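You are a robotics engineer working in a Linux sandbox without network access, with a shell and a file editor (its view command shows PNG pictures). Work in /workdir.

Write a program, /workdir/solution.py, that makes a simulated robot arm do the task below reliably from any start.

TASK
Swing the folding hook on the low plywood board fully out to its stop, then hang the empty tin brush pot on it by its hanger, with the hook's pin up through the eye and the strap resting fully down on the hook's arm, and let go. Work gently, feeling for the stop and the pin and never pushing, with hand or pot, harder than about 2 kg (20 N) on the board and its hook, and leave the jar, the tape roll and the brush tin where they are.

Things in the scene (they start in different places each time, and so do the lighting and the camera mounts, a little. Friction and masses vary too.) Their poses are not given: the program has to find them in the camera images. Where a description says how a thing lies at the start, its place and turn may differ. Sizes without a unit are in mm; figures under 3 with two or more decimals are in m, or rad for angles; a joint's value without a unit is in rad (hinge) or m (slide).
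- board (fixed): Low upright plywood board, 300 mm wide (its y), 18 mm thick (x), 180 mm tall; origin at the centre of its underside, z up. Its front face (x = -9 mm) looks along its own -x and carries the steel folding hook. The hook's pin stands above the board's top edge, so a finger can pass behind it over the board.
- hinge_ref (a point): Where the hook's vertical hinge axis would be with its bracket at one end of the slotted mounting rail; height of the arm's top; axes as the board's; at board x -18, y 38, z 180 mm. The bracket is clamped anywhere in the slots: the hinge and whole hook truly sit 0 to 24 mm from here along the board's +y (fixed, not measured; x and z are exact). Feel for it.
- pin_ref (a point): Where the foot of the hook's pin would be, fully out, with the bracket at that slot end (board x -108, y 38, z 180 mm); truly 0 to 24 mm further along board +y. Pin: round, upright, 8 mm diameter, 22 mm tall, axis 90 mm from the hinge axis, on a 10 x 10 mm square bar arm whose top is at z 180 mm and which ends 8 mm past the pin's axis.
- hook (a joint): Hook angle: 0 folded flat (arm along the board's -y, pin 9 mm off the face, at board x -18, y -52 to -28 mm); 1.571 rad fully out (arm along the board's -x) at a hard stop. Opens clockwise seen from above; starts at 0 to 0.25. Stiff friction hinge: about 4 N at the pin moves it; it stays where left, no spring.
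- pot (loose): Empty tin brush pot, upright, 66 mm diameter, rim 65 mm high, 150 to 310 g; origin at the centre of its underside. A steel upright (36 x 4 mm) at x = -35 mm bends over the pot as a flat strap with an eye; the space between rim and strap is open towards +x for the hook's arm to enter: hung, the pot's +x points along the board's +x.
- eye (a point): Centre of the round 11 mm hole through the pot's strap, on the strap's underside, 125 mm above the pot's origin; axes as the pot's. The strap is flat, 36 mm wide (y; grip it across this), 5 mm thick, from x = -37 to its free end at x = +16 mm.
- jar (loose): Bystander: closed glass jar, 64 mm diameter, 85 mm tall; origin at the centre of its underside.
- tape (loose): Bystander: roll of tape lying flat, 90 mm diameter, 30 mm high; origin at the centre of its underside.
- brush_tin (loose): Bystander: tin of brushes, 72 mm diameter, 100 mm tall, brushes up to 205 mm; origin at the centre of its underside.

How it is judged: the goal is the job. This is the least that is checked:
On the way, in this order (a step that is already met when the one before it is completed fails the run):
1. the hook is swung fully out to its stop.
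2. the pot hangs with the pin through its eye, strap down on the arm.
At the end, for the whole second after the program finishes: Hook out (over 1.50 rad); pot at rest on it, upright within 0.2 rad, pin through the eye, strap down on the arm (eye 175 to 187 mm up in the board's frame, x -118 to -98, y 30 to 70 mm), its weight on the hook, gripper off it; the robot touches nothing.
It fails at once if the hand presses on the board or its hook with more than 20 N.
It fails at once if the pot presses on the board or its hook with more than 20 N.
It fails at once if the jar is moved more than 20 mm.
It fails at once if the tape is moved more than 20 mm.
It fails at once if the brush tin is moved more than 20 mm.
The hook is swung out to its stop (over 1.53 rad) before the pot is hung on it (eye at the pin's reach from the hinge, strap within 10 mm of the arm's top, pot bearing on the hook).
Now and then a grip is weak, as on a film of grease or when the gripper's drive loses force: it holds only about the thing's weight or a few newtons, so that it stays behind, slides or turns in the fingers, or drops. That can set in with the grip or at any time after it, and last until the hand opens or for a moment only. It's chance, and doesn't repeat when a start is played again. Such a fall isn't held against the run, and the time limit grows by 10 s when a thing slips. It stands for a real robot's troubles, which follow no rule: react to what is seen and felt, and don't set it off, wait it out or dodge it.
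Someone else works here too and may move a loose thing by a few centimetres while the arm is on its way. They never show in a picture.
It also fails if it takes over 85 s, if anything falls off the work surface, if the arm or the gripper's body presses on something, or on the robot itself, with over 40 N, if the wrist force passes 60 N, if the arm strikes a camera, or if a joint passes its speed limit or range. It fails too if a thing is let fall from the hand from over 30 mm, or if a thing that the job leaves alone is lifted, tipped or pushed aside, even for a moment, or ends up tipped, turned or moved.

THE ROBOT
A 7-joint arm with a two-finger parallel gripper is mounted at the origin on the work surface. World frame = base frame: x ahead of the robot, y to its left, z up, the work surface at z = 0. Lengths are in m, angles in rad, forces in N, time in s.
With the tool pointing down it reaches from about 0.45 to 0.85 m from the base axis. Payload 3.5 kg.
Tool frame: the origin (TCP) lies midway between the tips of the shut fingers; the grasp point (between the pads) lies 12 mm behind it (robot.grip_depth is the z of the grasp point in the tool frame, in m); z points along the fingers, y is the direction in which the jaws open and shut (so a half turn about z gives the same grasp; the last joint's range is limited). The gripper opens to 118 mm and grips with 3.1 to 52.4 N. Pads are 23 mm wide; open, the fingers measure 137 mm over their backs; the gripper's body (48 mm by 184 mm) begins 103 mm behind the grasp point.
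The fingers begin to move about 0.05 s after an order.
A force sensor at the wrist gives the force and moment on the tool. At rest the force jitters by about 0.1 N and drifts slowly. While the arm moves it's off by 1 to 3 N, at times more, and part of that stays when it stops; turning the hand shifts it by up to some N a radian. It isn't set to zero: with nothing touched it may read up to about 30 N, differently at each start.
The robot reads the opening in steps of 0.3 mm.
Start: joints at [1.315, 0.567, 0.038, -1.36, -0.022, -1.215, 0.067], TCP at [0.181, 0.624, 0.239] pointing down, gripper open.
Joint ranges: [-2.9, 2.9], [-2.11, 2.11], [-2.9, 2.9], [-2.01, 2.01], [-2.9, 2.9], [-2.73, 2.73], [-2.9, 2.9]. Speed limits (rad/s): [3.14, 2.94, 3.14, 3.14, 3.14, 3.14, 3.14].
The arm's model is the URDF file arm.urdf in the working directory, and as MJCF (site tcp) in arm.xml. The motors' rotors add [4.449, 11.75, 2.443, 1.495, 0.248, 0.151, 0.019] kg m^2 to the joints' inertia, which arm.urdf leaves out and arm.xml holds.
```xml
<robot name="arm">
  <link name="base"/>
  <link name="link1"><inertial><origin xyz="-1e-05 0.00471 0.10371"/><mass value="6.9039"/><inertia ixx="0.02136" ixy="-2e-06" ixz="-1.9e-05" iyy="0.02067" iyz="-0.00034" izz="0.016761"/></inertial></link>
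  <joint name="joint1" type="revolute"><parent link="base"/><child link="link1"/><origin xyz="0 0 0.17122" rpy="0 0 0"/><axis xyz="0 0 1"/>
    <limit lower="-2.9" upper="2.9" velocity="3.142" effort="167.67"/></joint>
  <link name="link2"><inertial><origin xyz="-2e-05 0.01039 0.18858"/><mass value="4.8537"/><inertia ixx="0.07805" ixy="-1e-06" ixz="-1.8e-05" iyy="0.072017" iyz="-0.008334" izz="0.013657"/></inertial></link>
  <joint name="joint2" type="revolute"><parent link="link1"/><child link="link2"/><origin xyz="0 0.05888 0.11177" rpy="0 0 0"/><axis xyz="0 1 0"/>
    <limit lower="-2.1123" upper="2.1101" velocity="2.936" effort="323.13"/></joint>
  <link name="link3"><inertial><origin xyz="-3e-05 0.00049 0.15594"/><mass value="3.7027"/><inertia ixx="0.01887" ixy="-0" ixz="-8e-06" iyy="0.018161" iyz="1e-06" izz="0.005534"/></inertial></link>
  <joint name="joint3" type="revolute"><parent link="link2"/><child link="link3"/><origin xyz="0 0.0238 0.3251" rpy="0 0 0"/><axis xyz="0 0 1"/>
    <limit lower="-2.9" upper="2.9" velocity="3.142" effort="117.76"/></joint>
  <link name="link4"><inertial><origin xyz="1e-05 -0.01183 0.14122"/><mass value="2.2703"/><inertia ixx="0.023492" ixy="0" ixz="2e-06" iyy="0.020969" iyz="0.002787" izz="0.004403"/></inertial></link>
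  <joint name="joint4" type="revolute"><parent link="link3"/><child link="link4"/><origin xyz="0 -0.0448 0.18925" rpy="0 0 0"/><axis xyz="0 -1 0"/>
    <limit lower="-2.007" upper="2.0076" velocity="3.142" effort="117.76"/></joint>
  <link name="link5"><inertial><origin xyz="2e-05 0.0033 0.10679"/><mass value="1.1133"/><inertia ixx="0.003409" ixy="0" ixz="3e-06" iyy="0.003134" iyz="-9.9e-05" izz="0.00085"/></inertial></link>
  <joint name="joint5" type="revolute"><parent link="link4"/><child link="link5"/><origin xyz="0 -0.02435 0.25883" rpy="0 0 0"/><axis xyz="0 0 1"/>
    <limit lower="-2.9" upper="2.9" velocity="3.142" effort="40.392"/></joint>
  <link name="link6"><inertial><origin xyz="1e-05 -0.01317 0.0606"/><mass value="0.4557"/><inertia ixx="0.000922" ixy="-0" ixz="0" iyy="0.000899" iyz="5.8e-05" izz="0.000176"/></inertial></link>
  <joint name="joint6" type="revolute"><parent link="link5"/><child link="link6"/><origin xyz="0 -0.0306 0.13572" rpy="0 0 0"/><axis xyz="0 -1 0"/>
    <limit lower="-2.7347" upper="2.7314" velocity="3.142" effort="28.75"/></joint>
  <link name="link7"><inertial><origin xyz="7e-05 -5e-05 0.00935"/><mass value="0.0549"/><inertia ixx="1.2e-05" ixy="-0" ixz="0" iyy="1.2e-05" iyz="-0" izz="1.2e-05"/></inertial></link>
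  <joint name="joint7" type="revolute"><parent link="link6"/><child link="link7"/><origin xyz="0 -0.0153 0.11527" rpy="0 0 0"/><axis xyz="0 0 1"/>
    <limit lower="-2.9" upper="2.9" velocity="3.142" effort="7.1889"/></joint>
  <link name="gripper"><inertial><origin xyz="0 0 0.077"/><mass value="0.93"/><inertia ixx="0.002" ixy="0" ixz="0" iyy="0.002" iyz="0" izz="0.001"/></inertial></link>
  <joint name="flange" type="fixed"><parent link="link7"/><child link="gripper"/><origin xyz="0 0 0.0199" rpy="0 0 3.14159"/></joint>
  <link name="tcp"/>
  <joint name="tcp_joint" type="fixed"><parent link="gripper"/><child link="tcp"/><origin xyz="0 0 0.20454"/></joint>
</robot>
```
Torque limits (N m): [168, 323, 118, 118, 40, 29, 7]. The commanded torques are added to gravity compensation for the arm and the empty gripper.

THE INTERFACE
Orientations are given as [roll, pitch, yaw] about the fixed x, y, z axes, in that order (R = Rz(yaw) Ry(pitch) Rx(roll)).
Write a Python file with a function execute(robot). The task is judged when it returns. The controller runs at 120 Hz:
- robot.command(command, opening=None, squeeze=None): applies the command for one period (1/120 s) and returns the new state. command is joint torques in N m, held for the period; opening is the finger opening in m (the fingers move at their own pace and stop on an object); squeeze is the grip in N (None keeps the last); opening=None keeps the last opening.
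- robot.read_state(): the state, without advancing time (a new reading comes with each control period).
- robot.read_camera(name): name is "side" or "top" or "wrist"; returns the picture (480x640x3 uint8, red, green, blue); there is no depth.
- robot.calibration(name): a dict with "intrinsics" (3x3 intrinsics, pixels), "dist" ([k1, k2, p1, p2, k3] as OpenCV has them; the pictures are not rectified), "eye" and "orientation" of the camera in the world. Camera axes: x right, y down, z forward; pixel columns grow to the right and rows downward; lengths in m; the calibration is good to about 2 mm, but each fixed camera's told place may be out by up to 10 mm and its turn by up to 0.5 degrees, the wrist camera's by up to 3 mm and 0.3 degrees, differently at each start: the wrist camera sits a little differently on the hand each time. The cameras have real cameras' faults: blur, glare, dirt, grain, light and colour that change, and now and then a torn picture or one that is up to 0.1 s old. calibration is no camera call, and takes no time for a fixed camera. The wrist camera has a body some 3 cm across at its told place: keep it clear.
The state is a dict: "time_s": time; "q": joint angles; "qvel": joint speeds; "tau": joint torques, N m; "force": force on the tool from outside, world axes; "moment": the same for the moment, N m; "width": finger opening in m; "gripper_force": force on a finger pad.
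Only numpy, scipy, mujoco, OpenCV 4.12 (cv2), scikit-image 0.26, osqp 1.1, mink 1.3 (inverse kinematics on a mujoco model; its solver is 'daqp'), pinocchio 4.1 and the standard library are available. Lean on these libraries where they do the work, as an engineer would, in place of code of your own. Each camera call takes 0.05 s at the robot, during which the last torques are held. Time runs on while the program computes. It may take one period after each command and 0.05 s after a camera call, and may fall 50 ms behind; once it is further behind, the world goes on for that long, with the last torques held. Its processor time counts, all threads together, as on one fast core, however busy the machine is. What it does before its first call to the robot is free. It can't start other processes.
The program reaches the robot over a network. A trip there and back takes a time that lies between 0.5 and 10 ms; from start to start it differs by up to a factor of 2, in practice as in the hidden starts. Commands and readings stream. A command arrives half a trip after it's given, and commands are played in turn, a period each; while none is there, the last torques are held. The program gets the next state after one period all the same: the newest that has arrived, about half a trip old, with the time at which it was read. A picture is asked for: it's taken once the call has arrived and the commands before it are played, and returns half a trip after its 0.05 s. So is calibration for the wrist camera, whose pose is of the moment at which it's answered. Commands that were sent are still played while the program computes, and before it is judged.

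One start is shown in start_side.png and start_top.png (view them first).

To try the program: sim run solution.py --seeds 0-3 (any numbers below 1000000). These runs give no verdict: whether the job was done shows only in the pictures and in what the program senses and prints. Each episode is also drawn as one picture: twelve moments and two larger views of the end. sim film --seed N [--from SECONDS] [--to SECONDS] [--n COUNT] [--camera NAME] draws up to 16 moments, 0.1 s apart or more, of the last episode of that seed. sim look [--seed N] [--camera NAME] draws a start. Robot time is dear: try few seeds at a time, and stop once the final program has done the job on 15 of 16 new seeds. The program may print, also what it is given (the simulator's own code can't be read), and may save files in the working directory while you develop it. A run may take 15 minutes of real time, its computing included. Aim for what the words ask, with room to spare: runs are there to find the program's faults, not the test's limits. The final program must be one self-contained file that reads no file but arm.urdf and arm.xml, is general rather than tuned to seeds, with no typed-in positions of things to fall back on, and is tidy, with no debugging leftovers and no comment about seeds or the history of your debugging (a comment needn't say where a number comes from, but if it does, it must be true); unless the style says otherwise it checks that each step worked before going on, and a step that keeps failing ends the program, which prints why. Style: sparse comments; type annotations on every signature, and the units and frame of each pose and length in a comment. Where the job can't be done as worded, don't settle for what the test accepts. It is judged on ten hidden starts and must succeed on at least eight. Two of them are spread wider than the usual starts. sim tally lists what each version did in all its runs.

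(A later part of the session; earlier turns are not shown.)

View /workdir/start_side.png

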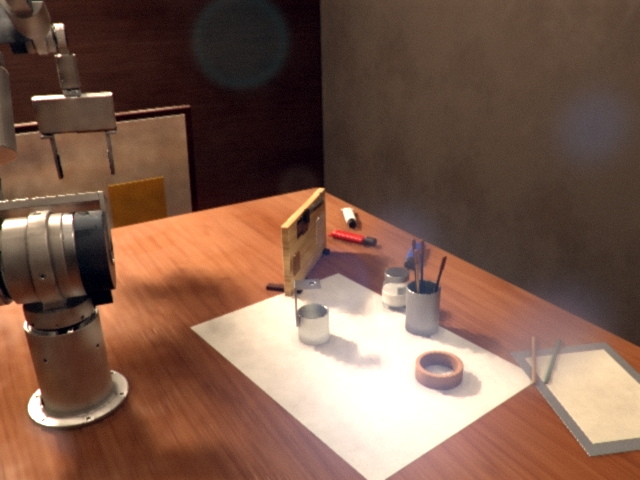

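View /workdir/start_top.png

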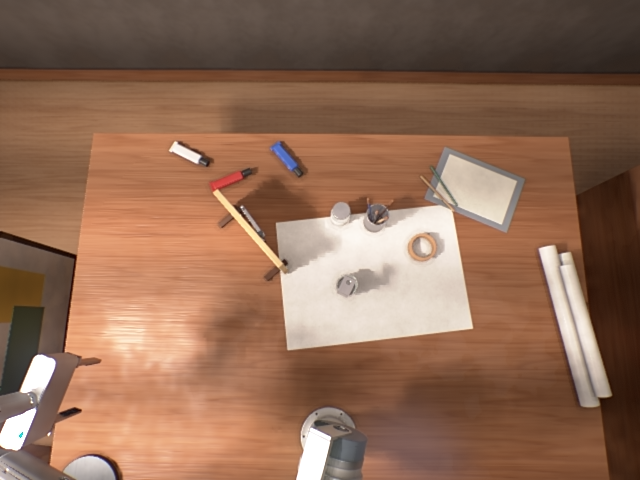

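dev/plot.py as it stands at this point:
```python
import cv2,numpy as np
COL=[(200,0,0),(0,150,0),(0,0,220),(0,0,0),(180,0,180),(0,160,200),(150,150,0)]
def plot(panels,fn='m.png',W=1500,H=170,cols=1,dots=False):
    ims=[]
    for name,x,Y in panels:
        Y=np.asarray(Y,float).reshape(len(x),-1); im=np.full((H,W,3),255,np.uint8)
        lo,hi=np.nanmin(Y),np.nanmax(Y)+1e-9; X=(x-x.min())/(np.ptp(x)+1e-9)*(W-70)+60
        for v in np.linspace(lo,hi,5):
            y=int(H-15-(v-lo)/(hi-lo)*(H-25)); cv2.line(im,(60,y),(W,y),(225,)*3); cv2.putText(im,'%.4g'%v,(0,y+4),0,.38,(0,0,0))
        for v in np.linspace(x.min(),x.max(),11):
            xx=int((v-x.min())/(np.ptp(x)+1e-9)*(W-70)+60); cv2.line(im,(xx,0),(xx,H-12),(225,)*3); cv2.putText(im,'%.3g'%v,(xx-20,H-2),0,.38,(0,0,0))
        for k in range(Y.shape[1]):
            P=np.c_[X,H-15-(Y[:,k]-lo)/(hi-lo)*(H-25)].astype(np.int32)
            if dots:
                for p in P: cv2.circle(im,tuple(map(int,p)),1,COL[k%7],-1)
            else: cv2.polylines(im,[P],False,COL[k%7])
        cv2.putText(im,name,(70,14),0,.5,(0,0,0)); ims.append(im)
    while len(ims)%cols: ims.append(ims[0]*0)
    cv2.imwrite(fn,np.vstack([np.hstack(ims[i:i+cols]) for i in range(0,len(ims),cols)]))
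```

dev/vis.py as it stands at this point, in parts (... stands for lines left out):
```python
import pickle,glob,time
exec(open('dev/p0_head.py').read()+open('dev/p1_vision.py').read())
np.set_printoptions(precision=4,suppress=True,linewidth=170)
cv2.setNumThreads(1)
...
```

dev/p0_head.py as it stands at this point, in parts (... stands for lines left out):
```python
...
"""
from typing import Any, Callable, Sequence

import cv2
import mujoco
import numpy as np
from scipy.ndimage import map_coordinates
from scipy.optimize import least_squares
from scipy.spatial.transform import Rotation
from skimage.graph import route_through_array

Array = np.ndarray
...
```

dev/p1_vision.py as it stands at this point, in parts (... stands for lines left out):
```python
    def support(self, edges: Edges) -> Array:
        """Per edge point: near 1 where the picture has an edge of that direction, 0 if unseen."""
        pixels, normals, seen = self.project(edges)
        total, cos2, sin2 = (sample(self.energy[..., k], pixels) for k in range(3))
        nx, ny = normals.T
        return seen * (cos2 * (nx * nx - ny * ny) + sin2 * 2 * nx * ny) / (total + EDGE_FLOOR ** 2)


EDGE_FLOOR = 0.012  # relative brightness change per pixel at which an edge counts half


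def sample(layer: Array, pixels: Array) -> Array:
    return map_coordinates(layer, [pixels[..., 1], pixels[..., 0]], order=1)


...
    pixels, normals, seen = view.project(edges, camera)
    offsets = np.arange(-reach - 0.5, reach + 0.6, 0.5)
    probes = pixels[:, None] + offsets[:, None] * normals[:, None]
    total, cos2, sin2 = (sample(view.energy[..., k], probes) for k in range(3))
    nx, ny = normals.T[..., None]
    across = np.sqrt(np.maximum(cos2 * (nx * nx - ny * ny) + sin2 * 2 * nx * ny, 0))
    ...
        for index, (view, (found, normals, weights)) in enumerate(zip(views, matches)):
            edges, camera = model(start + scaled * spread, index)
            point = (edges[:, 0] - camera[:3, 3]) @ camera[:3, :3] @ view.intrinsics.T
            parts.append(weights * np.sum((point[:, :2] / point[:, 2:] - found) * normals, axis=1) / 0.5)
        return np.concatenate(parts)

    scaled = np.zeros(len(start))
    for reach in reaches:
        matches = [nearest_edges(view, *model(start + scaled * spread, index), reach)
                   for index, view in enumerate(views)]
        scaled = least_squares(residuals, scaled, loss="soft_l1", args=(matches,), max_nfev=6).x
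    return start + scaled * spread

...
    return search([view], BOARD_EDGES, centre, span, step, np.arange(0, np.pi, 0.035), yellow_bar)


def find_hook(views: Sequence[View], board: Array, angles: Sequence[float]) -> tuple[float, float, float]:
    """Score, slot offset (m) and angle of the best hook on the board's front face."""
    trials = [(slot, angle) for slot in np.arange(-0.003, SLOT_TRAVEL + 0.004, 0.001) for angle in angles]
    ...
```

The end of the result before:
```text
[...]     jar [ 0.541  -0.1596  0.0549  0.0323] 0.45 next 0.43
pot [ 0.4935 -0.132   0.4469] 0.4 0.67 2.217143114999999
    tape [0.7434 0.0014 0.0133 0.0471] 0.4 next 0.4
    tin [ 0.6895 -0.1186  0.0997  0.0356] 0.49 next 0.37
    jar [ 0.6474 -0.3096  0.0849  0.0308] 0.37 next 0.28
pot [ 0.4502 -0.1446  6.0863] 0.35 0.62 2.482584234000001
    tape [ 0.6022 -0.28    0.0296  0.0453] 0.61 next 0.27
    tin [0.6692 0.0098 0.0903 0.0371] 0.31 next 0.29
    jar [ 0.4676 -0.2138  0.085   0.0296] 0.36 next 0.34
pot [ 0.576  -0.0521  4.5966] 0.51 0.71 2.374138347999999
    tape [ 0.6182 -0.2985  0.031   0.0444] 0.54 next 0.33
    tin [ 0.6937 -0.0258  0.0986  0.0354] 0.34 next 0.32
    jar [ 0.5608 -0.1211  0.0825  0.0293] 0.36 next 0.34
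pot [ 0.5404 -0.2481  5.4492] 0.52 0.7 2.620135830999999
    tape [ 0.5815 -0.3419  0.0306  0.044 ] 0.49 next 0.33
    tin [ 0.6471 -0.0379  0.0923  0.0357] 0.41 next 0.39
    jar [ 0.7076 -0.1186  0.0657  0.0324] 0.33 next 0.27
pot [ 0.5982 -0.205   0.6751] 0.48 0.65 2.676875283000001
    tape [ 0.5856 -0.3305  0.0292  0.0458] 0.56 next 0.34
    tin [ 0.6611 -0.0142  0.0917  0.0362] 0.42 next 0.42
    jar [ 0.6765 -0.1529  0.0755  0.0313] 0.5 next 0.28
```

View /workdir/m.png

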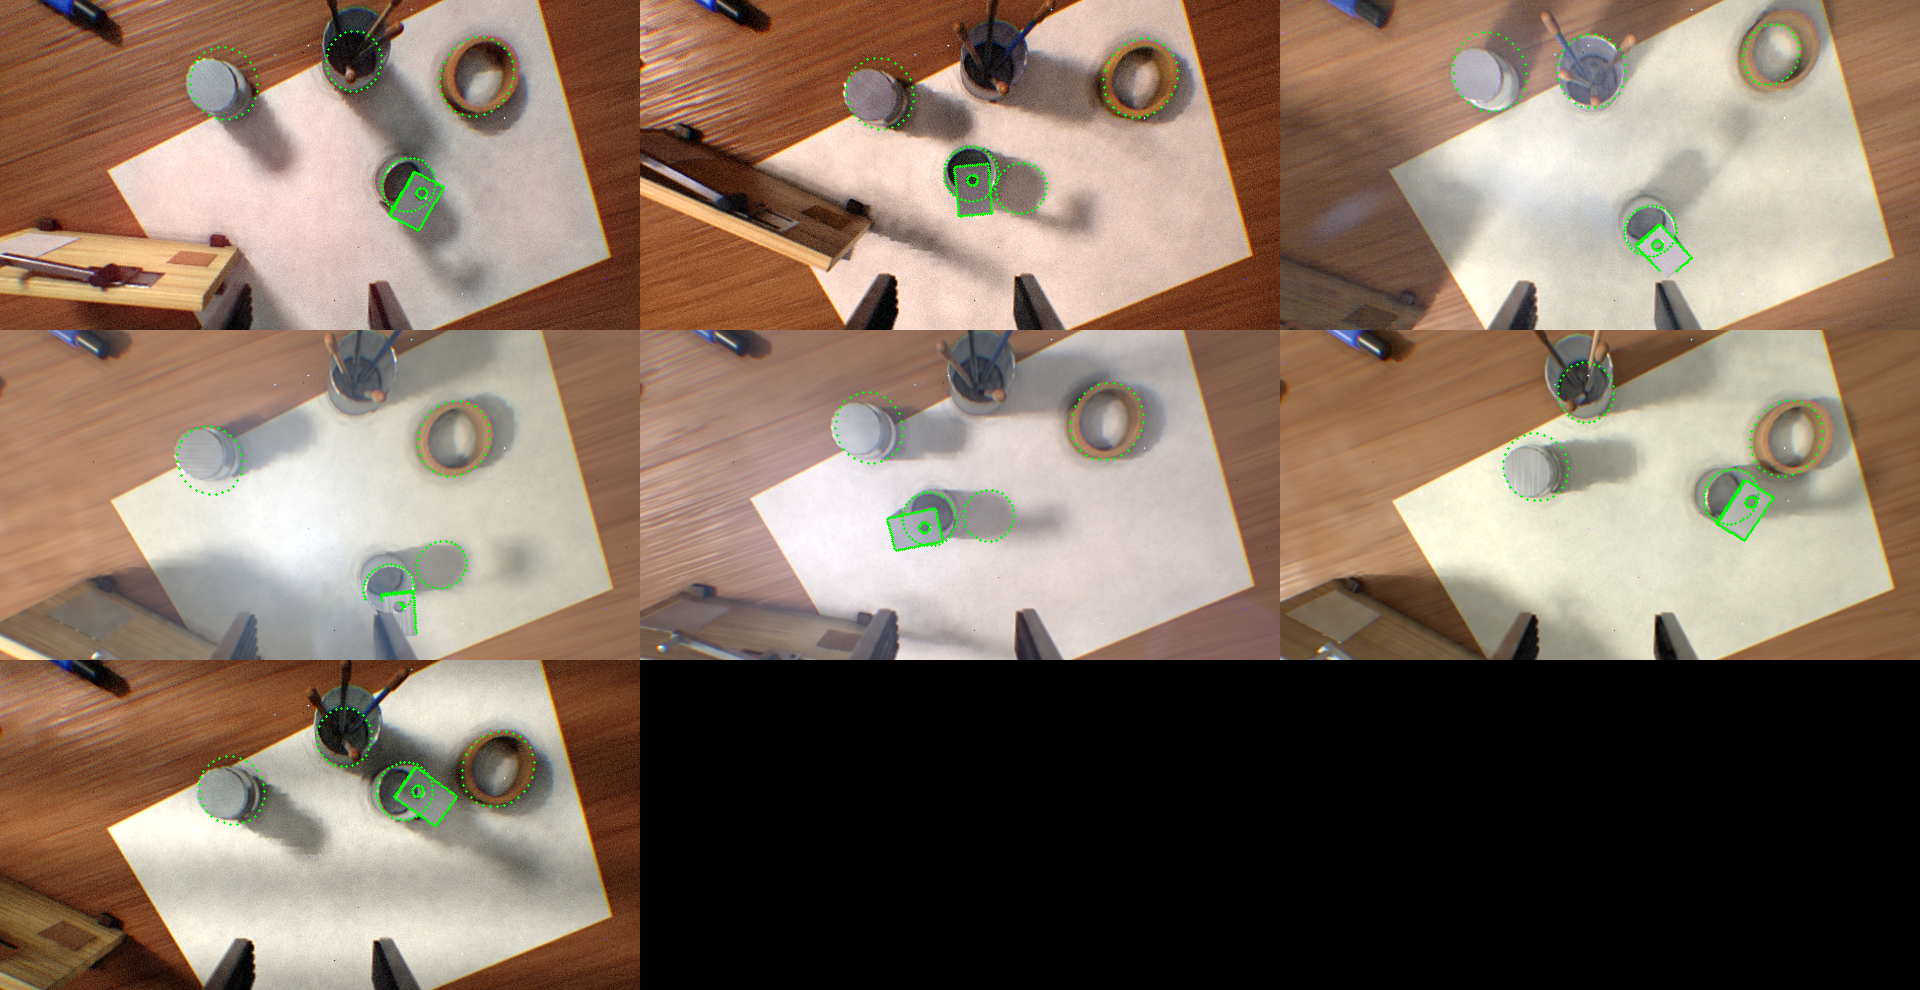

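```bash
cd /workdir; python - <<'E'
import re
h=open('dev/p0_head.py').read()
h=h.replace("import cv2\nimport mujoco","import cv2\nimport mink\nimport mujoco").replace("from scipy.ndimage import map_coordinates","from scipy.ndimage import gaussian_filter1d").replace("from skimage.graph import route_through_array","from skimage.graph import MCP_Geometric")
h+='''# Bystanders: radius and height of the top circle, and the radius to keep clear of; m.
BYSTANDERS = {"jar": (0.029, 0.085, 0.032), "tape": (0.045, 0.030, 0.045), "brush tin": (0.036, 0.100, 0.055)}

# Joint friction as measured on this arm: N m, and N m s/rad.
DRY_FRICTION = np.array([8.5, 16.8, 7.0, 7.6, 2.0, 1.65, 0.35])
VISCOUS_FRICTION = np.array([8.0, 9.0, 5.0, 5.0, 1.0, 1.0, 0.37])
BANDWIDTH = 22.0  # rad/s

# Heights: m above the work surface.
LOOK_HEIGHT, SURVEY_HEIGHT = 0.235, 0.360  # of the TCP; clear of the pin and the brushes
CARRY_HEIGHT, HIGH_CARRY_HEIGHT = 0.035, 0.220  # of the pot's underside
ENTRY_HEIGHT = 0.2235  # of the strap's underside: fingertips over the pin, rim under the hook's arm

GRIP_X, GRIP_Z = -0.006, 0.1105  # TCP in the pot frame: m
GRIP_OPENING, PIN_OPENING = 0.052, 0.024  # m
SQUEEZE = 40.0  # N
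STAGING_DISTANCE = 0.048  # from the pin to where the pot is raised: m
EDGE_FLOOR = 0.012  # relative brightness change per pixel at which an edge counts half

'''
open('dev/p0_head.py','w').write(h)
v=open('dev/p1_vision.py').read()
v=v.replace('EDGE_FLOOR = 0.012  # relative brightness change per pixel at which an edge counts half\n\n\n','')
v=v.replace('''    return map_coordinates(layer, [pixels[..., 1], pixels[..., 0]], order=1)''','''    values = cv2.remap(layer, pixels.reshape(len(pixels), -1, 2).astype(np.float32), None, cv2.INTER_LINEAR)
    return values.reshape(pixels.shape[:-1] + layer.shape[2:])''')
v=v.replace("(sample(self.energy[..., k], pixels) for k in range(3))","sample(self.energy, pixels).T")
v=v.replace("(sample(view.energy[..., k], probes) for k in range(3))","sample(view.energy, probes).transpose(2, 0, 1)")
v=v.replace('''            parts.append(weights * np.sum((point[:, :2] / point[:, 2:] - found) * normals, axis=1) / 0.5)
''','''            miss = np.sum((point[:, :2] / point[:, 2:] - found) * normals, axis=1) / 0.5
            parts.append(weights * miss / (1 + miss ** 2) ** 0.25)
''').replace('loss="soft_l1", ','').replace("max_nfev=6","max_nfev=4")
v=v[:v.index("def find_hook")]+'''def find_hook(views: Sequence[View], board: Array) -> tuple[float, float, float]:
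    """Score, slot offset (m) and angle of the best match for the hook, taken to be on the board's -x side."""
    middle = at(standing(board), HINGE_X, HINGE_Y + SLOT_TRAVEL / 2, 0)
    c, s = np.cos(board[2]), np.sin(board[2])

    def on_rail(x: Array, y: Array, yaw: float) -> Array:
        return -1.0 * (np.abs((x - middle[0]) * c + (y - middle[1]) * s) > 0.0015)

    angles = np.arange(-0.02, HOOK_OUT + 0.04, 0.015)
    hinge, score = search(views, HOOK_EDGES, middle, 0.016, 0.0012, board[2] - np.pi / 2 - angles, on_rail)
    slot = (hinge[1] - middle[1]) * c - (hinge[0] - middle[0]) * s + SLOT_TRAVEL / 2
    return score, slot, board[2] - np.pi / 2 - hinge[2]


def find_board(view: View, guess: Array, span: float) -> Array:
    place, _ = search([view], BOARD_EDGES, guess, span, 0.002, guess[2] + np.arange(-0.07, 0.071, 0.01))
    place = fit([view], lambda p, _: (moved(BOARD_EDGES, standing(p)), view.camera), place, [0.005, 0.005, 0.02])
    if match_quality([view], moved(BOARD_EDGES, standing(place))) < 0.35:
        raise Failure("the wrist camera does not show the board where it was expected")
    return place


def find_pot(views: Sequence[View], centre: Sequence[float], span: float, step: float,
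             yaws: Sequence[float] = tuple(np.arange(0, 2 * np.pi, 0.1))) -> tuple[Array, float]:
    """Place of the pot standing within span of centre (world x, y), and the quality of the match."""
    place, _ = search(views, POT_EDGES, centre, span, step, yaws)
    place = fit(views, lambda p, i: (moved(POT_EDGES, standing(p)), views[i].camera), place, [0.003, 0.003, 0.05])
    return place, match_quality(views, moved(POT_EDGES, standing(place)))


def find_bystanders(views: Sequence[View], pot: Array) -> dict[str, Array]:
    """World (x, y) of those bystanders whose top circle is seen clearly."""
    found: dict[str, Array] = {}

    def vacant(x: Array, y: Array, yaw: float) -> Array:
        return -1.0 * np.any([np.hypot(x - p[0], y - p[1]) < 0.06 for p in (pot, *found.values())], axis=0)

    for name, (radius, height, _) in BYSTANDERS.items():
        place, score = search(views, circle(0, height, radius, 72), pot, 0.4, 0.002, [0], vacant)
        print(name, place, score)  #DBG
        if score > 0.4:
            found[name] = place[:2]
    return found

'''
open('dev/p1_vision.py','w').write(v)
E
cat > dev/p2_arm.py <<'E'

# ---------------------------------------------------------------- arm

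def pointing_down(position: Sequence[float], yaw: float) -> Pose:
    """World pose of the tool with its x axis, the camera's side, at the given yaw."""
    return pose_of(position, [0, 0, yaw]) @ np.diag([1.0, -1.0, -1.0, 1.0])


def tool_fixed_part(yaws: Sequence[float], vectors: Sequence[Array]) -> complex:
    """Of level vectors read at several hand yaws, the part that turns with the hand, as x + iy at yaw 0."""
    turn = np.exp(1j * np.array(yaws))
    turn -= turn.mean()
    return np.vdot(turn, [complex(v[0], v[1]) for v in vectors]) / (np.vdot(turn, turn).real + 0.02)


class Arm:
    """Torque control of the downward-pointing hand along references for the TCP (m, world) and its yaw."""

    def __init__(self, robot: Any) -> None:
        self.model = mujoco.MjModel.from_xml_path("arm.xml")
        self.model.opt.gravity[:] = 0
        self.model.jnt_range[:] += [0.025, -0.025]
        self.data = mujoco.MjData(self.model)
        self.ik = mink.Configuration(self.model)
        self.limits = [mink.ConfigurationLimit(self.model, gain=0.1)]
        self.reach = mink.FrameTask("tcp", "site", position_cost=100, orientation_cost=3)
        self.elbow_up = mink.PostureTask(self.model, cost=[0, 0, 0.1, 0, 0, 0, 0], gain=0.03)
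        self.elbow_up.set_target(np.zeros(7))

        self.robot = robot
        self.state = robot.read_state()
        self.ik.update(self.state["q"])
        self.speeds, self.trim = np.zeros(7), np.zeros(7)
        self.position, self.yaw = self.hand()[:3, 3], yaw_of(self.hand())
        self.opening = self.state["width"]
        self.raw_force = self.state["force"].copy()
        self.zeros = [(self.yaw, self.raw_force.copy())]
        self.turning_bias = 0j

    def hand(self) -> Pose:
        """Measured world pose of the tool."""
        self.data.qpos[:] = self.state["q"]
        mujoco.mj_kinematics(self.model, self.data)
        pose = np.eye(4)
        pose[:3, :3], pose[:3, 3] = self.data.site("tcp").xmat.reshape(3, 3), self.data.site("tcp").xpos
        return pose

    def force(self) -> Array:
        """Outside force on the tool since the last tare: N, world axes."""
        yaw, zero = self.zeros[-1]
        shift = self.turning_bias * (np.exp(1j * self.yaw) - np.exp(1j * yaw))
        return self.raw_force - zero - [shift.real, shift.imag, 0]

    def tick(self, position: Array, yaw: float) -> None:
        self.position, self.yaw = np.array(position, float), yaw
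        error = self.ik.q - self.speeds * DT - self.state["q"]
        self.reach.set_target(mink.SE3.from_matrix(pointing_down(position, yaw)))
        speeds = mink.solve_ik(self.ik, [self.reach, self.elbow_up], DT, "daqp", 1e-6, limits=self.limits)
        speeds /= max(1.0, np.abs(speeds).max() / 2.7)
        self.ik.integrate_inplace(speeds, DT)

        self.trim = np.clip(self.trim + 3 * BANDWIDTH ** 2 * error * DT, -3, 3) * 0.99
        self.data.qpos[:], self.data.qvel[:] = self.state["q"], speeds
        self.data.qacc[:] = (np.clip((speeds - self.speeds) / DT, -12, 12) + self.trim
                             + BANDWIDTH ** 2 * error + 1.6 * BANDWIDTH * (self.speeds - self.state["qvel"]))
        mujoco.mj_inverse(self.model, self.data)
        stuck = np.exp(-(self.state["qvel"] / 0.004) ** 2)
        friction = DRY_FRICTION * (1 + 0.2 * stuck) * np.tanh((speeds + 12 * error) / 0.003)
        torques = self.data.qfrc_inverse + friction + VISCOUS_FRICTION * speeds
        self.speeds = speeds
        self.state = self.robot.command(torques, opening=self.opening, squeeze=SQUEEZE)
        self.raw_force += 0.5 * (self.state["force"] - self.raw_force)

    def hold(self, duration: float) -> None:
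        for _ in range(round(duration / DT)):
            self.tick(self.position, self.yaw)

    def rest(self) -> None:
        """Come to rest and leave the arm to its joint friction, so that the program may take time to look."""
        self.hold(0.2)
        self.state = self.robot.command(np.zeros(7))

    def tare(self) -> None:
        self.hold(0.1)
        readings = []
        for _ in range(12):
            self.hold(DT)
            readings.append(self.state["force"])
        self.zeros.append((self.yaw, np.mean(readings, axis=0)))
        self.turning_bias = tool_fixed_part(*zip(*self.zeros))

    def reachable_yaw(self, position: Sequence[float], yaw: float) -> float:
        """The yaw nearest to the given one that the last joint allows at this TCP position."""
        heading = np.arctan2(position[1], position[0]) + 0.055
        return heading + float(np.clip(wrap(yaw - heading), -2.84, 2.84))

    def follow(self, path: Callable[[float], tuple[Array, float]], duration: float, limit: float = 14.0,
               until: Callable[[], bool] = lambda: False) -> bool:
        """Run smoothly along path(0..1); False if stopped by a force over limit (N) or by until()."""
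        phase, rate, braking = 0.0, 1.0, 0.0
        while phase < 1 and rate > 0:
            if np.linalg.norm(self.force()) > limit:
                braking = DT / 0.04
            elif until():
                braking = max(braking, DT / 0.2)
            rate -= braking
            phase = min(1.0, phase + max(rate, 0) * DT / duration)
            self.tick(*path(phase ** 3 * (10 - 15 * phase + 6 * phase ** 2)))
        return not braking

    def move(self, position: Sequence[float], yaw: float | None = None, pace: float = 1.0, limit: float = 14.0,
             until: Callable[[], bool] = lambda: False) -> bool:
        start, start_yaw = self.position, self.yaw
        run = position - start
        turn = 0.0 if yaw is None else self.reachable_yaw(position, yaw) - start_yaw
        twist = abs(turn - wrap(np.arctan2(position[1], position[0]) - np.arctan2(start[1], start[0])))
        duration = max(0.15, np.sqrt(4.5 * np.linalg.norm(run)), 0.8 * twist, np.sqrt(0.8 * twist)) / pace
        return self.follow(lambda u: (start + u * run, start_yaw + u * turn), duration, limit, until)

    def travel(self, position: Sequence[float], yaw: float) -> None:
        """Move the empty hand to a place at or above LOOK_HEIGHT without passing below it."""
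        low = self.position[2] < LOOK_HEIGHT - 0.005
        if low and not self.move([*self.position[:2], LOOK_HEIGHT], limit=18) or not self.move(position, yaw, limit=18):
            raise Failure("the hand met something unexpected on its way")
        self.tare()

    def feel(self, direction: Array, distance: float, speed: float, threshold: float,
             until: Callable[[], bool] = lambda: False) -> bool:
        """Creep along a world direction (m, m/s); True if threshold (N) resists it within distance."""
        start, covered, pace = self.position, 0.0, 0.0
        while covered < distance and not until():
            if -self.force() @ direction > threshold or np.linalg.norm(self.force()) > threshold + 5:
                return True
            pace = min(pace + 0.4 * DT, speed, np.sqrt(0.8 * (distance - covered)) + 0.001)
            covered += pace * DT
            self.tick(start + covered * direction, self.yaw)
        return False

    def set_fingers(self, opening: float) -> float:
        """Order an opening and wait for the fingers to stop; returns their opening, m."""
        self.opening = opening
        self.hold(0.15)
        for _ in range(30):
            before = self.state["width"]
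            self.hold(0.06)
            if abs(self.state["width"] - before) < 0.0004:
                break
        return self.state["width"]


class Cameras:
    def __init__(self, robot: Any, arm: Arm) -> None:
        self.robot, self.arm = robot, arm
        self.told = {name: robot.calibration(name) for name in ("top", "wrist")}
        self.mount = np.linalg.inv(arm.hand()) @ self.told_pose("wrist")  # camera in the tool frame
        self.maps = {name: cv2.initUndistortRectifyMap(told["intrinsics"], told["dist"], None, told["intrinsics"],
                                                       (640, 480), cv2.CV_32FC1) for name, told in self.told.items()}

    def told_pose(self, name: str) -> Pose:
        return pose_of(self.told[name]["eye"], Rotation.from_euler("xyz", self.told[name]["orientation"]).as_rotvec())

    def picture(self, name: str) -> Array:
        """Median of three frames, against grain and torn frames."""
        self.arm.rest()
        a, b, c = (self.robot.read_camera(name) for _ in range(3))
        self.arm.state = self.robot.read_state()
        median = np.maximum(np.minimum(a, b), np.minimum(np.maximum(a, b), c))
        return cv2.remap(median.astype(np.float32), *self.maps[name], cv2.INTER_LINEAR, None, cv2.BORDER_REPLICATE)

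    def top(self) -> View:
        return View(self.picture("top"), self.told["top"]["intrinsics"], self.told_pose("top"))

    def wrist(self) -> View:
        image, intrinsics = self.picture("wrist"), self.told["wrist"]["intrinsics"]
        valid = np.zeros(image.shape[:2], np.float32)
        valid[3:400, 3:-3] = 1  # the gripper's body fills the rows below
        for side in (-1, 1):
            finger = np.array([at(np.linalg.inv(self.mount), x, side * (self.arm.state["width"] / 2 + y), z)
                               for x in (-0.014, 0.014) for y in (-0.003, 0.013) for z in (0.003, -0.11)])
            pixels = (finger / finger[:, 2:]) @ intrinsics[:2].T
            cv2.fillConvexPoly(valid, cv2.convexHull(pixels.astype(np.int32)), 0)
        return View(image, intrinsics, self.arm.hand() @ self.mount, valid)

    def look_down_on(self, point: Sequence[float], yaw: float, height: float) -> View:
        """Picture from straight above a world (x, y), with the TCP at the given height (m)."""
        yaw = self.arm.reachable_yaw(point, yaw)
        position = point[:2] - at(pointing_down([0, 0, 0], yaw), *self.mount[:3, 3])[:2]
        position *= np.clip(np.linalg.norm(position), 0.43, 0.80) / np.linalg.norm(position)
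        self.arm.travel([*position, height], yaw)
        return self.wrist()

E
cat > dev/p3_job.py <<'E'

# ---------------------------------------------------------------- the job

class Setback(Failure):
    """Something went wrong with the pot that a new grip may put right."""


class Job:
    def __init__(self, robot: Any) -> None:
        self.arm = Arm(robot)
        self.cameras = Cameras(robot, self.arm)
        self.board = np.zeros(3)  # place
        self.slot = self.angle = 0.0  # hinge offset along the rail (m) and hook angle
        self.pin = np.zeros(3)  # foot of the swung-out pin: m, world
        self.pot = np.zeros(3)  # place
        self.pot_in_hand = np.eye(4)  # pot in the tool frame
        self.bystanders: dict[str, Array] = {}
        self.staging = np.zeros(2)  # where the pot is raised to the hook: m, world

    def run(self) -> None:
        self.find_board_and_hook()
        self.open_hook()
        self.survey()
        for _ in range(6):
            try:
                self.pick_pot()
                self.carry_pot()
                self.hang_pot()
            except Setback as setback:
                print(f"{self.arm.state['time_s']:.1f} s: {setback}")
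                self.put_pot_down()
            if self.pot_hangs():
                return
        raise Failure("the pot could not be hung in six tries")

    # The hook

    def find_board_and_hook(self) -> None:
        """Look from both sides of the board, which also shows how the camera sits on the hand."""
        self.arm.opening = 0.110
        rough, score = board_from_above(self.cameras.top())
        print('top', rough, score)  #DBG
        rough[2] = self.arm.yaw + wrap(2 * (rough[2] - self.arm.yaw)) / 2
        views, places, yaws = [], [], []
        for turn, span in ((0, 0.05), (np.pi, 0.02)):
            views.append(self.cameras.look_down_on(rough, rough[2] + turn, 0.275))
            rough = find_board(views[-1], rough, span)
            places.append(rough)
            yaws.append(self.arm.yaw)

        offset = tool_fixed_part(yaws, places)
        mount = pose_of([-offset.real, offset.imag, 0], [0, 0, 0]) @ self.cameras.mount
        hands = [view.camera @ np.linalg.inv(self.cameras.mount) for view in views]
        for view, hand in zip(views, hands):
            view.camera = hand @ mount
        board = find_board(views[-1], rough, 0.01)
        (score, slot, angle), board = max(((find_hook(views, place), place) for place in (board, board + [0, 0, np.pi])),
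                                          key=lambda match: match[0])
        print('hook', score, slot, angle, offset)  #DBG
        if score < 0.25:
            raise Failure("no hook was found on the board")

        def model(p: Array, index: int) -> tuple[Edges, Pose]:
            edges = np.concatenate([moved(BOARD_EDGES, standing(p)), moved(HOOK_EDGES, hook_pose(p[:3], *p[3:5]))])
            return edges, hands[index] @ mount @ pose_of(p[5:8], p[8:])

        p = fit(views, model, [*board, slot, angle, *np.zeros(6)], [0.003, 0.003, 0.01, 0.003, 0.03] + [0.002] * 3 + [0.003] * 3)
        self.board, self.slot, self.angle = p[:3], p[3], p[4]
        self.cameras.mount = mount @ pose_of(p[5:8], p[8:])
        print('fit', p)  #DBG
        dbg('board', views, [model(p, i) for i in range(2)])  #DBG

    def open_hook(self) -> None:
        for _ in range(3):
            felt_stop = self.swing_hook()
            view = self.cameras.look_down_on(at(standing(self.board), -0.06, HINGE_Y + self.slot, 0),
                                             self.arm.yaw, LOOK_HEIGHT)
            _, slot, angle = find_hook([view], self.board)
            self.slot, self.angle = fit([view], lambda p, _: (moved(HOOK_EDGES, hook_pose(self.board, *p)), view.camera),
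                                        [slot, angle], [0.002, 0.02])
            seen = at(hook_pose(self.board, self.slot, self.angle), PIN_REACH, 0, BOARD_TOP)
            print('out', felt_stop, self.slot, self.angle, (seen - self.pin) @ standing(self.board)[:3, :3] * 1e3)  #DBG
            dbg('out', [view], [(moved(HOOK_EDGES, hook_pose(self.board, self.slot, self.angle)), view.camera)])  #DBG
            if felt_stop and self.angle > HOOK_OUT - 0.04 and np.linalg.norm(seen - self.pin) < 0.004:
                return
        raise Failure("the hook would not swing out to its stop")

    def swing_hook(self) -> bool:
        """Straddle the pin and lead it round with one pad; True if the stop was felt where it should be."""
        arm, gap = self.arm, PIN_OPENING / 2 - PIN_RADIUS

        def around(angle: float, lead: float) -> tuple[Array, float]:
            hook = hook_pose(self.board, self.slot, angle)
            position = at(hook, PIN_REACH, -lead, BOARD_TOP + 0.008)
            return position, arm.reachable_yaw(position, yaw_of(hook))

        first, last = min(self.angle, HOOK_OUT - 0.1), HOOK_OUT - 0.07
        position, yaw = around(self.angle, 0)
        arm.opening = PIN_OPENING
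        arm.travel([*position[:2], LOOK_HEIGHT], yaw)
        arm.move([*position[:2], PIN_TOP + 0.006])
        if arm.feel(-UP, arm.position[2] - position[2], 0.02, 5):
            return False
        arm.tare()
        arm.move(*around(first, gap - 0.002), limit=10)
        drags = []

        def arc(u: float) -> tuple[Array, float]:
            drags.append(np.linalg.norm(arm.force()))
            return around(first + u * (last - first), min(gap, gap - 0.002 + 0.05 * u))

        swung = arm.follow(arc, 0.6 + 2.2 * (last - first), limit=12)
        outward = standing(self.board)[:3, 1]
        arm.move(arm.position - 0.002 * outward, limit=30)
        if not swung:
            return False
        arm.move(*around(HOOK_OUT, gap - 0.0085), limit=12)
        arm.tare()
        threshold = np.clip(np.median(drags) + 4, 8, 11)
        stopped = arm.feel(outward, 0.014, 0.006, threshold)
        pad = at(np.linalg.inv(standing(self.board)) @ arm.hand(), 0, 0, -0.008)[1] - arm.state["width"] / 2
        print('drag', np.median(drags), max(drags), 'pad', pad + PIN_RADIUS - HINGE_Y, self.slot, arm.state["width"])  #DBG
        self.pin = at(standing(self.board), HINGE_X - PIN_REACH, pad + PIN_RADIUS, BOARD_TOP)
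        arm.move(arm.position - gap * outward, limit=30)
        return stopped

    # The pot

    def survey(self) -> None:
        """Look over the arm's reach, ahead first and then further aside, for the pot and the bystanders."""
        self.arm.opening = 0.110
        views = []
        for headings in ((0.0, -0.3), (-0.6,), (0.3, 0.6)):
            for heading in headings:
                centre = 0.73 * np.array([np.cos(heading), np.sin(heading)])  # m, world
                views.append(self.cameras.look_down_on(centre, heading, SURVEY_HEIGHT))
            middle = 0.85 * (views[-1].camera[:2, 3] + views[-2].camera[:2, 3]) / 2
            self.pot, quality = find_pot(views[-2:], middle, 0.3, 0.003)
            print('survey', self.pot, quality)  #DBG
            if quality > 0.45:
                self.bystanders = find_bystanders(views[-2:], self.pot)
                dbg('survey', views, [(np.concatenate([moved(POT_EDGES, standing(self.pot))] + [moved(circle(0, BYSTANDERS[n][1], BYSTANDERS[n][0], 30), standing([*c, 0])) for n, c in self.bystanders.items()]), v.camera) for v in views])  #DBG
                return
        raise Failure("the pot was not found standing on the work surface")

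    def sight_pot(self) -> None:
        """Measure the pot's place from straight above it."""
        for _ in range(4):
            view = self.cameras.look_down_on(self.pot, self.pot[2], LOOK_HEIGHT)
            place, quality = find_pot([view], self.pot, 0.08, 0.002)
            print('sight', place, quality)  #DBG
            dbg('sight', [view], [(moved(POT_EDGES, standing(place)), view.camera)])  #DBG
            if quality < 0.45:
                self.survey()
                continue
            settled = np.linalg.norm((place - self.pot)[:2]) < 0.02 and abs(wrap(place[2] - self.pot[2])) < 0.5
            self.pot = place
            if settled:
                return
        raise Failure("the pot's place could not be measured")

    def pick_pot(self) -> None:
        arm = self.arm
        arm.opening = GRIP_OPENING
        self.sight_pot()
        grip = at(standing(self.pot), GRIP_X, 0, GRIP_Z)
        arm.travel([*grip[:2], LOOK_HEIGHT], self.pot[2])
        if not arm.move([*grip[:2], STRAP_TOP + 0.015], pace=0.8, limit=7):
            raise Setback("the hand touched something above the pot")
        view = self.cameras.wrist()
        place, quality = find_pot([view], self.pot, 0.05, 0.0015, self.pot[2] + np.arange(-0.3, 0.31, 0.05))
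        print('near', place - self.pot, quality)  #DBG
        dbg('near', [view], [(moved(POT_EDGES, standing(place)), view.camera)])  #DBG
        if quality < 0.35 or np.linalg.norm((place - self.pot)[:2]) > 0.003 or abs(place[2] - self.pot[2]) > 0.1:
            raise Setback("the pot has been moved")
        arm.tare()
        if arm.feel(-UP, arm.position[2] - GRIP_Z, 0.05, 5):
            raise Setback("a finger landed on the pot")
        if abs(arm.set_fingers(0) - STRAP_WIDTH) > 0.002:
            raise Setback("the fingers did not close on the strap")
        self.pot_in_hand = np.linalg.inv(arm.hand()) @ standing([*self.pot[:2], arm.yaw])
        self.pot_in_hand[1, 3] -= at(self.pot_in_hand, 0, 0, STRAP_UNDER)[1]  # the fingers centre the strap
        self.shift_in_hand()

    def dropped(self) -> bool:
        return abs(self.arm.state["width"] - STRAP_WIDTH) > 0.003

    def shift_in_hand(self) -> Array:
        """How the pot is seen to have moved in the fingers: x, y, z of its strap (m, pot frame) and pitch."""
        view = self.cameras.wrist()
        strap = self.arm.hand() @ self.pot_in_hand @ pose_of([0, 0, STRAP_UNDER], [0, 0, 0])
        edges = moved(POT_EDGES, pose_of([0, 0, -STRAP_UNDER], [0, 0, 0]))

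        def model(p: Array, _: int) -> tuple[Edges, Pose]:
            return moved(edges, strap @ pose_of(p[:3], [0, p[3], 0])), view.camera

        shift = fit([view], model, np.zeros(4), [0.002, 0.001, 0.002, 0.02])
        quality = match_quality([view], model(shift, 0)[0])
        print('inhand', shift * 1e3, quality, self.arm.state["width"], self.arm.state["gripper_force"])  #DBG
        dbg('inhand', [view], [model(shift, 0)])  #DBG
        return shift

    def tcp_for_eye(self, eye: Sequence[float], yaw: float | None = None) -> Array:
        """TCP position that puts the held pot's eye at the given point; m, world."""
        hand = pointing_down([0, 0, 0], self.arm.yaw if yaw is None else yaw)
        return eye - at(hand @ self.pot_in_hand, 0, 0, STRAP_UNDER)

    def plan_route(self) -> tuple[Array, float]:
        """Roomiest low route (m, world x, y) for the pot to a place beside the pin, and its least clearance."""
        step = 0.003
        corner = np.minimum(self.pot[:2], self.pin[:2]) - 0.15
        cells = np.stack(np.meshgrid(*(np.arange(low, high, step) for low, high in
                                       zip(corner, np.maximum(self.pot[:2], self.pin[:2]) + 0.15)), indexing="ij"), -1)
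        to_board = standing(self.board)[:2, :2]
        x, y = np.moveaxis((cells - self.board[:2]) @ to_board, -1, 0)
        out, aside = np.moveaxis((cells - self.pin[:2]) @ to_board, -1, 0)
        gaps = [np.hypot(x, np.maximum(np.abs(y) - BOARD_WIDTH / 2, 0)) - 0.03,
                np.hypot(out - np.clip(out, 0, PIN_REACH), aside) + 0.005,
                np.linalg.norm(cells, axis=-1) - 0.42]
        gaps += [np.linalg.norm(cells - centre, axis=-1) - BYSTANDERS[name][2] for name, centre in self.bystanders.items()]
        clearance = np.min(gaps, axis=0) - POT_RADIUS
        planner = MCP_Geometric(1 + (0.03 / np.maximum(clearance, 0.001)) ** 2 + 1e6 * np.maximum(-clearance, 0))
        costs, _ = planner.find_costs([tuple(np.round((self.pot[:2] - corner) / step).astype(int))])
        beside_pin = (np.abs(np.hypot(out, aside) - STAGING_DISTANCE) < step) & (out < 0)
        goal = np.unravel_index(np.argmin(np.where(beside_pin, costs, np.inf)), costs.shape)
        route = corner + step * np.array(planner.traceback(goal), float)
        route[0] = self.pot[:2]
        route = gaussian_filter1d(np.pad(route, ((16, 16), (0, 0)), "reflect", reflect_type="odd"), 4, axis=0)[16:-16]
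        room = clearance[tuple(np.round((route - corner) / step).astype(int).T)]
        print('route', route[0], route[-1], len(route), room[0], room.min(), room[-1])  #DBG
        return route, float(room.min() - min(room[0] - 0.008, 0))

    def carry_pot(self) -> None:
        """Carry the pot low, where a slip leaves it standing, unless the way is not known to be clear."""
        arm = self.arm
        arm.rest()
        route, clearance = self.plan_route()
        clear = clearance > 0.005 and len(self.bystanders) == len(BYSTANDERS)
        height = STRAP_UNDER + (CARRY_HEIGHT if clear else HIGH_CARRY_HEIGHT)
        self.staging = route[-1]
        start_yaw = arm.yaw
        turn = arm.reachable_yaw(self.staging, self.board[2]) - start_yaw

        def path(u: float) -> tuple[Array, float]:
            point = [np.interp(u, np.linspace(0, 1, len(route)), column) for column in route.T]
            return self.tcp_for_eye([*point, height], start_yaw + u * turn), start_yaw + u * turn

        length = np.linalg.norm(np.diff(route, axis=0), axis=1).sum()
        arm.tare()
        if not (arm.move(path(0)[0], pace=0.7, until=self.dropped)
                and arm.follow(path, max(0.3, 0.95 * abs(turn), 9 * length), until=self.dropped)
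                and arm.move(self.tcp_for_eye([*self.staging, ENTRY_HEIGHT]), pace=0.7, until=self.dropped)):
            raise Setback("the pot slipped or touched something while it was carried")

    def hang_pot(self) -> None:
        arm = self.arm
        self.shift_in_hand()
        if not arm.move(self.tcp_for_eye([*self.pin[:2], ENTRY_HEIGHT]), pace=0.7, limit=7, until=self.dropped):
            raise Setback("the pot slipped or touched the hook on its way over the pin")
        ring = np.exp(1j * np.pi / 3 * np.array([0, 3, 1, 4, 2, 5]))
        for offset in np.concatenate([[0], 0.002 * ring, 0.0035 * ring * 1j]):
            above = self.pin + standing(self.board)[:3, :3] @ [offset.real, offset.imag, PIN_TOP - BOARD_TOP + 0.003]
            arm.move(self.tcp_for_eye(above), pace=0.7, until=self.dropped)
            arm.tare()
            touched = (arm.feel(-UP, 0.008, 0.008, 3.5, self.dropped) or arm.feel(-UP, 0.014, 0.02, 4.5, self.dropped)
                       or arm.feel(-UP, 0.008, 0.007, 4.5, self.dropped))
            height = at(arm.hand() @ self.pot_in_hand, 0, 0, STRAP_UNDER)[2]
            print('probe', offset, touched, height, arm.force())  #DBG
            if self.dropped():
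                raise Setback("the pot slipped over the pin")
            if touched and height < BOARD_TOP + 0.003:
                arm.move(arm.position + 0.0002 * UP)
                arm.set_fingers(GRIP_OPENING)
                return
            arm.move(self.tcp_for_eye(above), limit=30)
        raise Setback("the eye did not find the pin")

    def put_pot_down(self) -> None:
        """Stand the pot on the work surface if it is still held, and open the hand."""
        arm = self.arm
        if arm.opening == 0:
            eye = at(arm.hand() @ self.pot_in_hand, 0, 0, STRAP_UNDER)
            self.pot = np.array([*eye[:2], arm.yaw])
        arm.set_fingers(GRIP_OPENING)

    def pot_hangs(self) -> bool:
        """Whether the pot is seen hanging on the pin."""
        if np.linalg.norm((self.arm.position - self.pin)[:2]) > STAGING_DISTANCE - 0.015:
            return False
        self.arm.travel([*self.arm.position[:2], LOOK_HEIGHT], self.arm.yaw)
        view = self.cameras.wrist()
        edges = moved(POT_EDGES, pose_of([0, 0, -STRAP_UNDER], [0, 0, 0]))

        def model(p: Array, _: int) -> tuple[Edges, Pose]:
            return moved(edges, pose_of(self.pin + p[:3], [0, 0, self.arm.yaw + p[3]]) @ pose_of([0, 0, 0], [0, p[4], 0])), view.camera

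        p = fit([view], model, np.zeros(5), [0.002, 0.002, 0.002, 0.05, 0.05], (6, 4, 2.5, 1.5))
        quality = match_quality([view], model(p, 0)[0])
        print('hangs', p * 1e3, quality)  #DBG
        dbg('hangs', [view], [model(p, 0)])  #DBG
        return quality > 0.4


def execute(robot: Any) -> None:
    try:
        Job(robot).run()
        print("The pot hangs on the hook.")
    except Failure as failure:
        print(f"Stopped: {failure}.")
E
cat > dev/p4_dbg.py <<'E'

import pickle, time, os, builtins, traceback
np.set_printoptions(precision=4, suppress=True, linewidth=170)
REC = dict(dbg=[], log=[]); _R = []
def print(*a): builtins.print('[%.1f]' % _R[0].read_state()['time_s'], *a)
def dbg(name, views, models):
    REC['dbg'].append((name, [(v.raw, v.intrinsics, v.camera, v.valid.astype(bool)) for v in views], models))
_vi = View.__init__
def _init(self, image, *a): _vi(self, image, *a); self.raw = image.round().astype(np.uint8)
View.__init__ = _init
_tick = Arm.tick
def _t(self, p, y):
    _tick(self, p, y); s = self.state
    REC['log'].append(np.r_[s['time_s'], p, y, self.hand()[:3, 3], self.force(), s['width'], s['gripper_force'], self.ik.q, s['q'], self.speeds, s['qvel'], s['moment']])
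Arm.tick = _t
_ex = execute
def execute(robot):
    _R.append(robot); tag = '%d' % (time.time() * 1000 % 1e9)
    try: _ex(robot)
    finally:
        REC['log'] = np.array(REC['log']); pickle.dump(REC, open(f'data/r{tag}.pk', 'wb')); print('saved', tag)
E
cat > dev/build.sh <<'E'
cd /workdir; cat dev/p0_head.py dev/p1_vision.py dev/p2_arm.py dev/p3_job.py > dev/all.py
grep -v '#DBG' dev/all.py > solution.py; cat dev/all.py dev/p4_dbg.py > dev/run.py
E
sh dev/build.sh
cat > dev/local.py <<'E'
import sys; sys.path.insert(0,'dev'); from plot import plot
exec(open('solution.py').read())
import time
class Fake:
    def __init__(s,delay):
        s.m=mujoco.MjModel.from_xml_path('arm.xml'); s.m.opt.gravity[:]=0; s.m.opt.timestep=DT/4; s.m.opt.noslip_iterations=3; s.d=mujoco.MjData(s.m)
        s.m.dof_damping[:]=VISCOUS_FRICTION; s.d.qpos[:]=[1.315,.567,.038,-1.36,-.022,-1.215,.067]; s.buf=[np.zeros(7)]*delay
    def read_state(s): return dict(time_s=s.d.time,q=s.d.qpos+np.random.randn(7)*5e-6,qvel=s.d.qvel+np.random.randn(7)*6e-4,force=np.zeros(3),width=.1)
    def command(s,t,opening=None,squeeze=None):
        s.buf.append(t); s.d.qfrc_applied[:]=s.buf.pop(0)
        for i in range(4):
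            s.m.dof_frictionloss[:]=DRY_FRICTION*(1+.3*np.exp(-(s.d.qvel/.005)**2)); mujoco.mj_step(s.m,s.d)
        return s.read_state()
P=[]
for dl in (1,2):
    a=Arm(Fake(dl)); L=[]; tk=a.tick
    def t(p,y): tk(p,y); L.append(np.r_[a.state['time_s'],(a.hand()[:3,3]-p)*1e3,a.state['qvel']])
    a.tick=t; t0=time.process_time()
    a.travel([.6,.2,.275],2.4); a.travel([.6,.1,.235],-.7); a.feel(-UP,.01,.008,5); a.move(a.position+[.002,0,.003]); a.hold(.5); a.move([.45,0,.11]); a.hold(.5); print(a.hand())
    L=np.array(L); print((time.process_time()-t0)/len(L)); P+=[('err',L[:,0],L[:,1:4]),('qv',L[:,0],np.clip(L[:,4:],-.2,.2))]
plot(P,H=220)
E
python dev/local.py
```

View /workdir/m.png

```text
[[ 7.64893829e-01 -6.44156372e-01  2.85318724e-06  4.50047181e-01]
 [-6.44156371e-01 -7.64893828e-01  3.88879476e-05  4.84456756e-05]
 [-2.28675339e-05 -3.15830499e-05 -9.99999999e-01  1.10139745e-01]
 [ 0.00000000e+00  0.00000000e+00  0.00000000e+00  1.00000000e+00]]
0.0010999610191693289
[[ 7.65803917e-01 -6.43074129e-01 -1.62252344e-04  4.49988583e-01]
 [-6.43074115e-01 -7.65803770e-01 -5.17525179e-04 -2.96469256e-04]
 [ 2.08553597e-04  5.00663092e-04 -9.99999853e-01  1.10123402e-01]
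 [ 0.00000000e+00  0.00000000e+00  0.00000000e+00  1.00000000e+00]]
0.0010398937848775287
```

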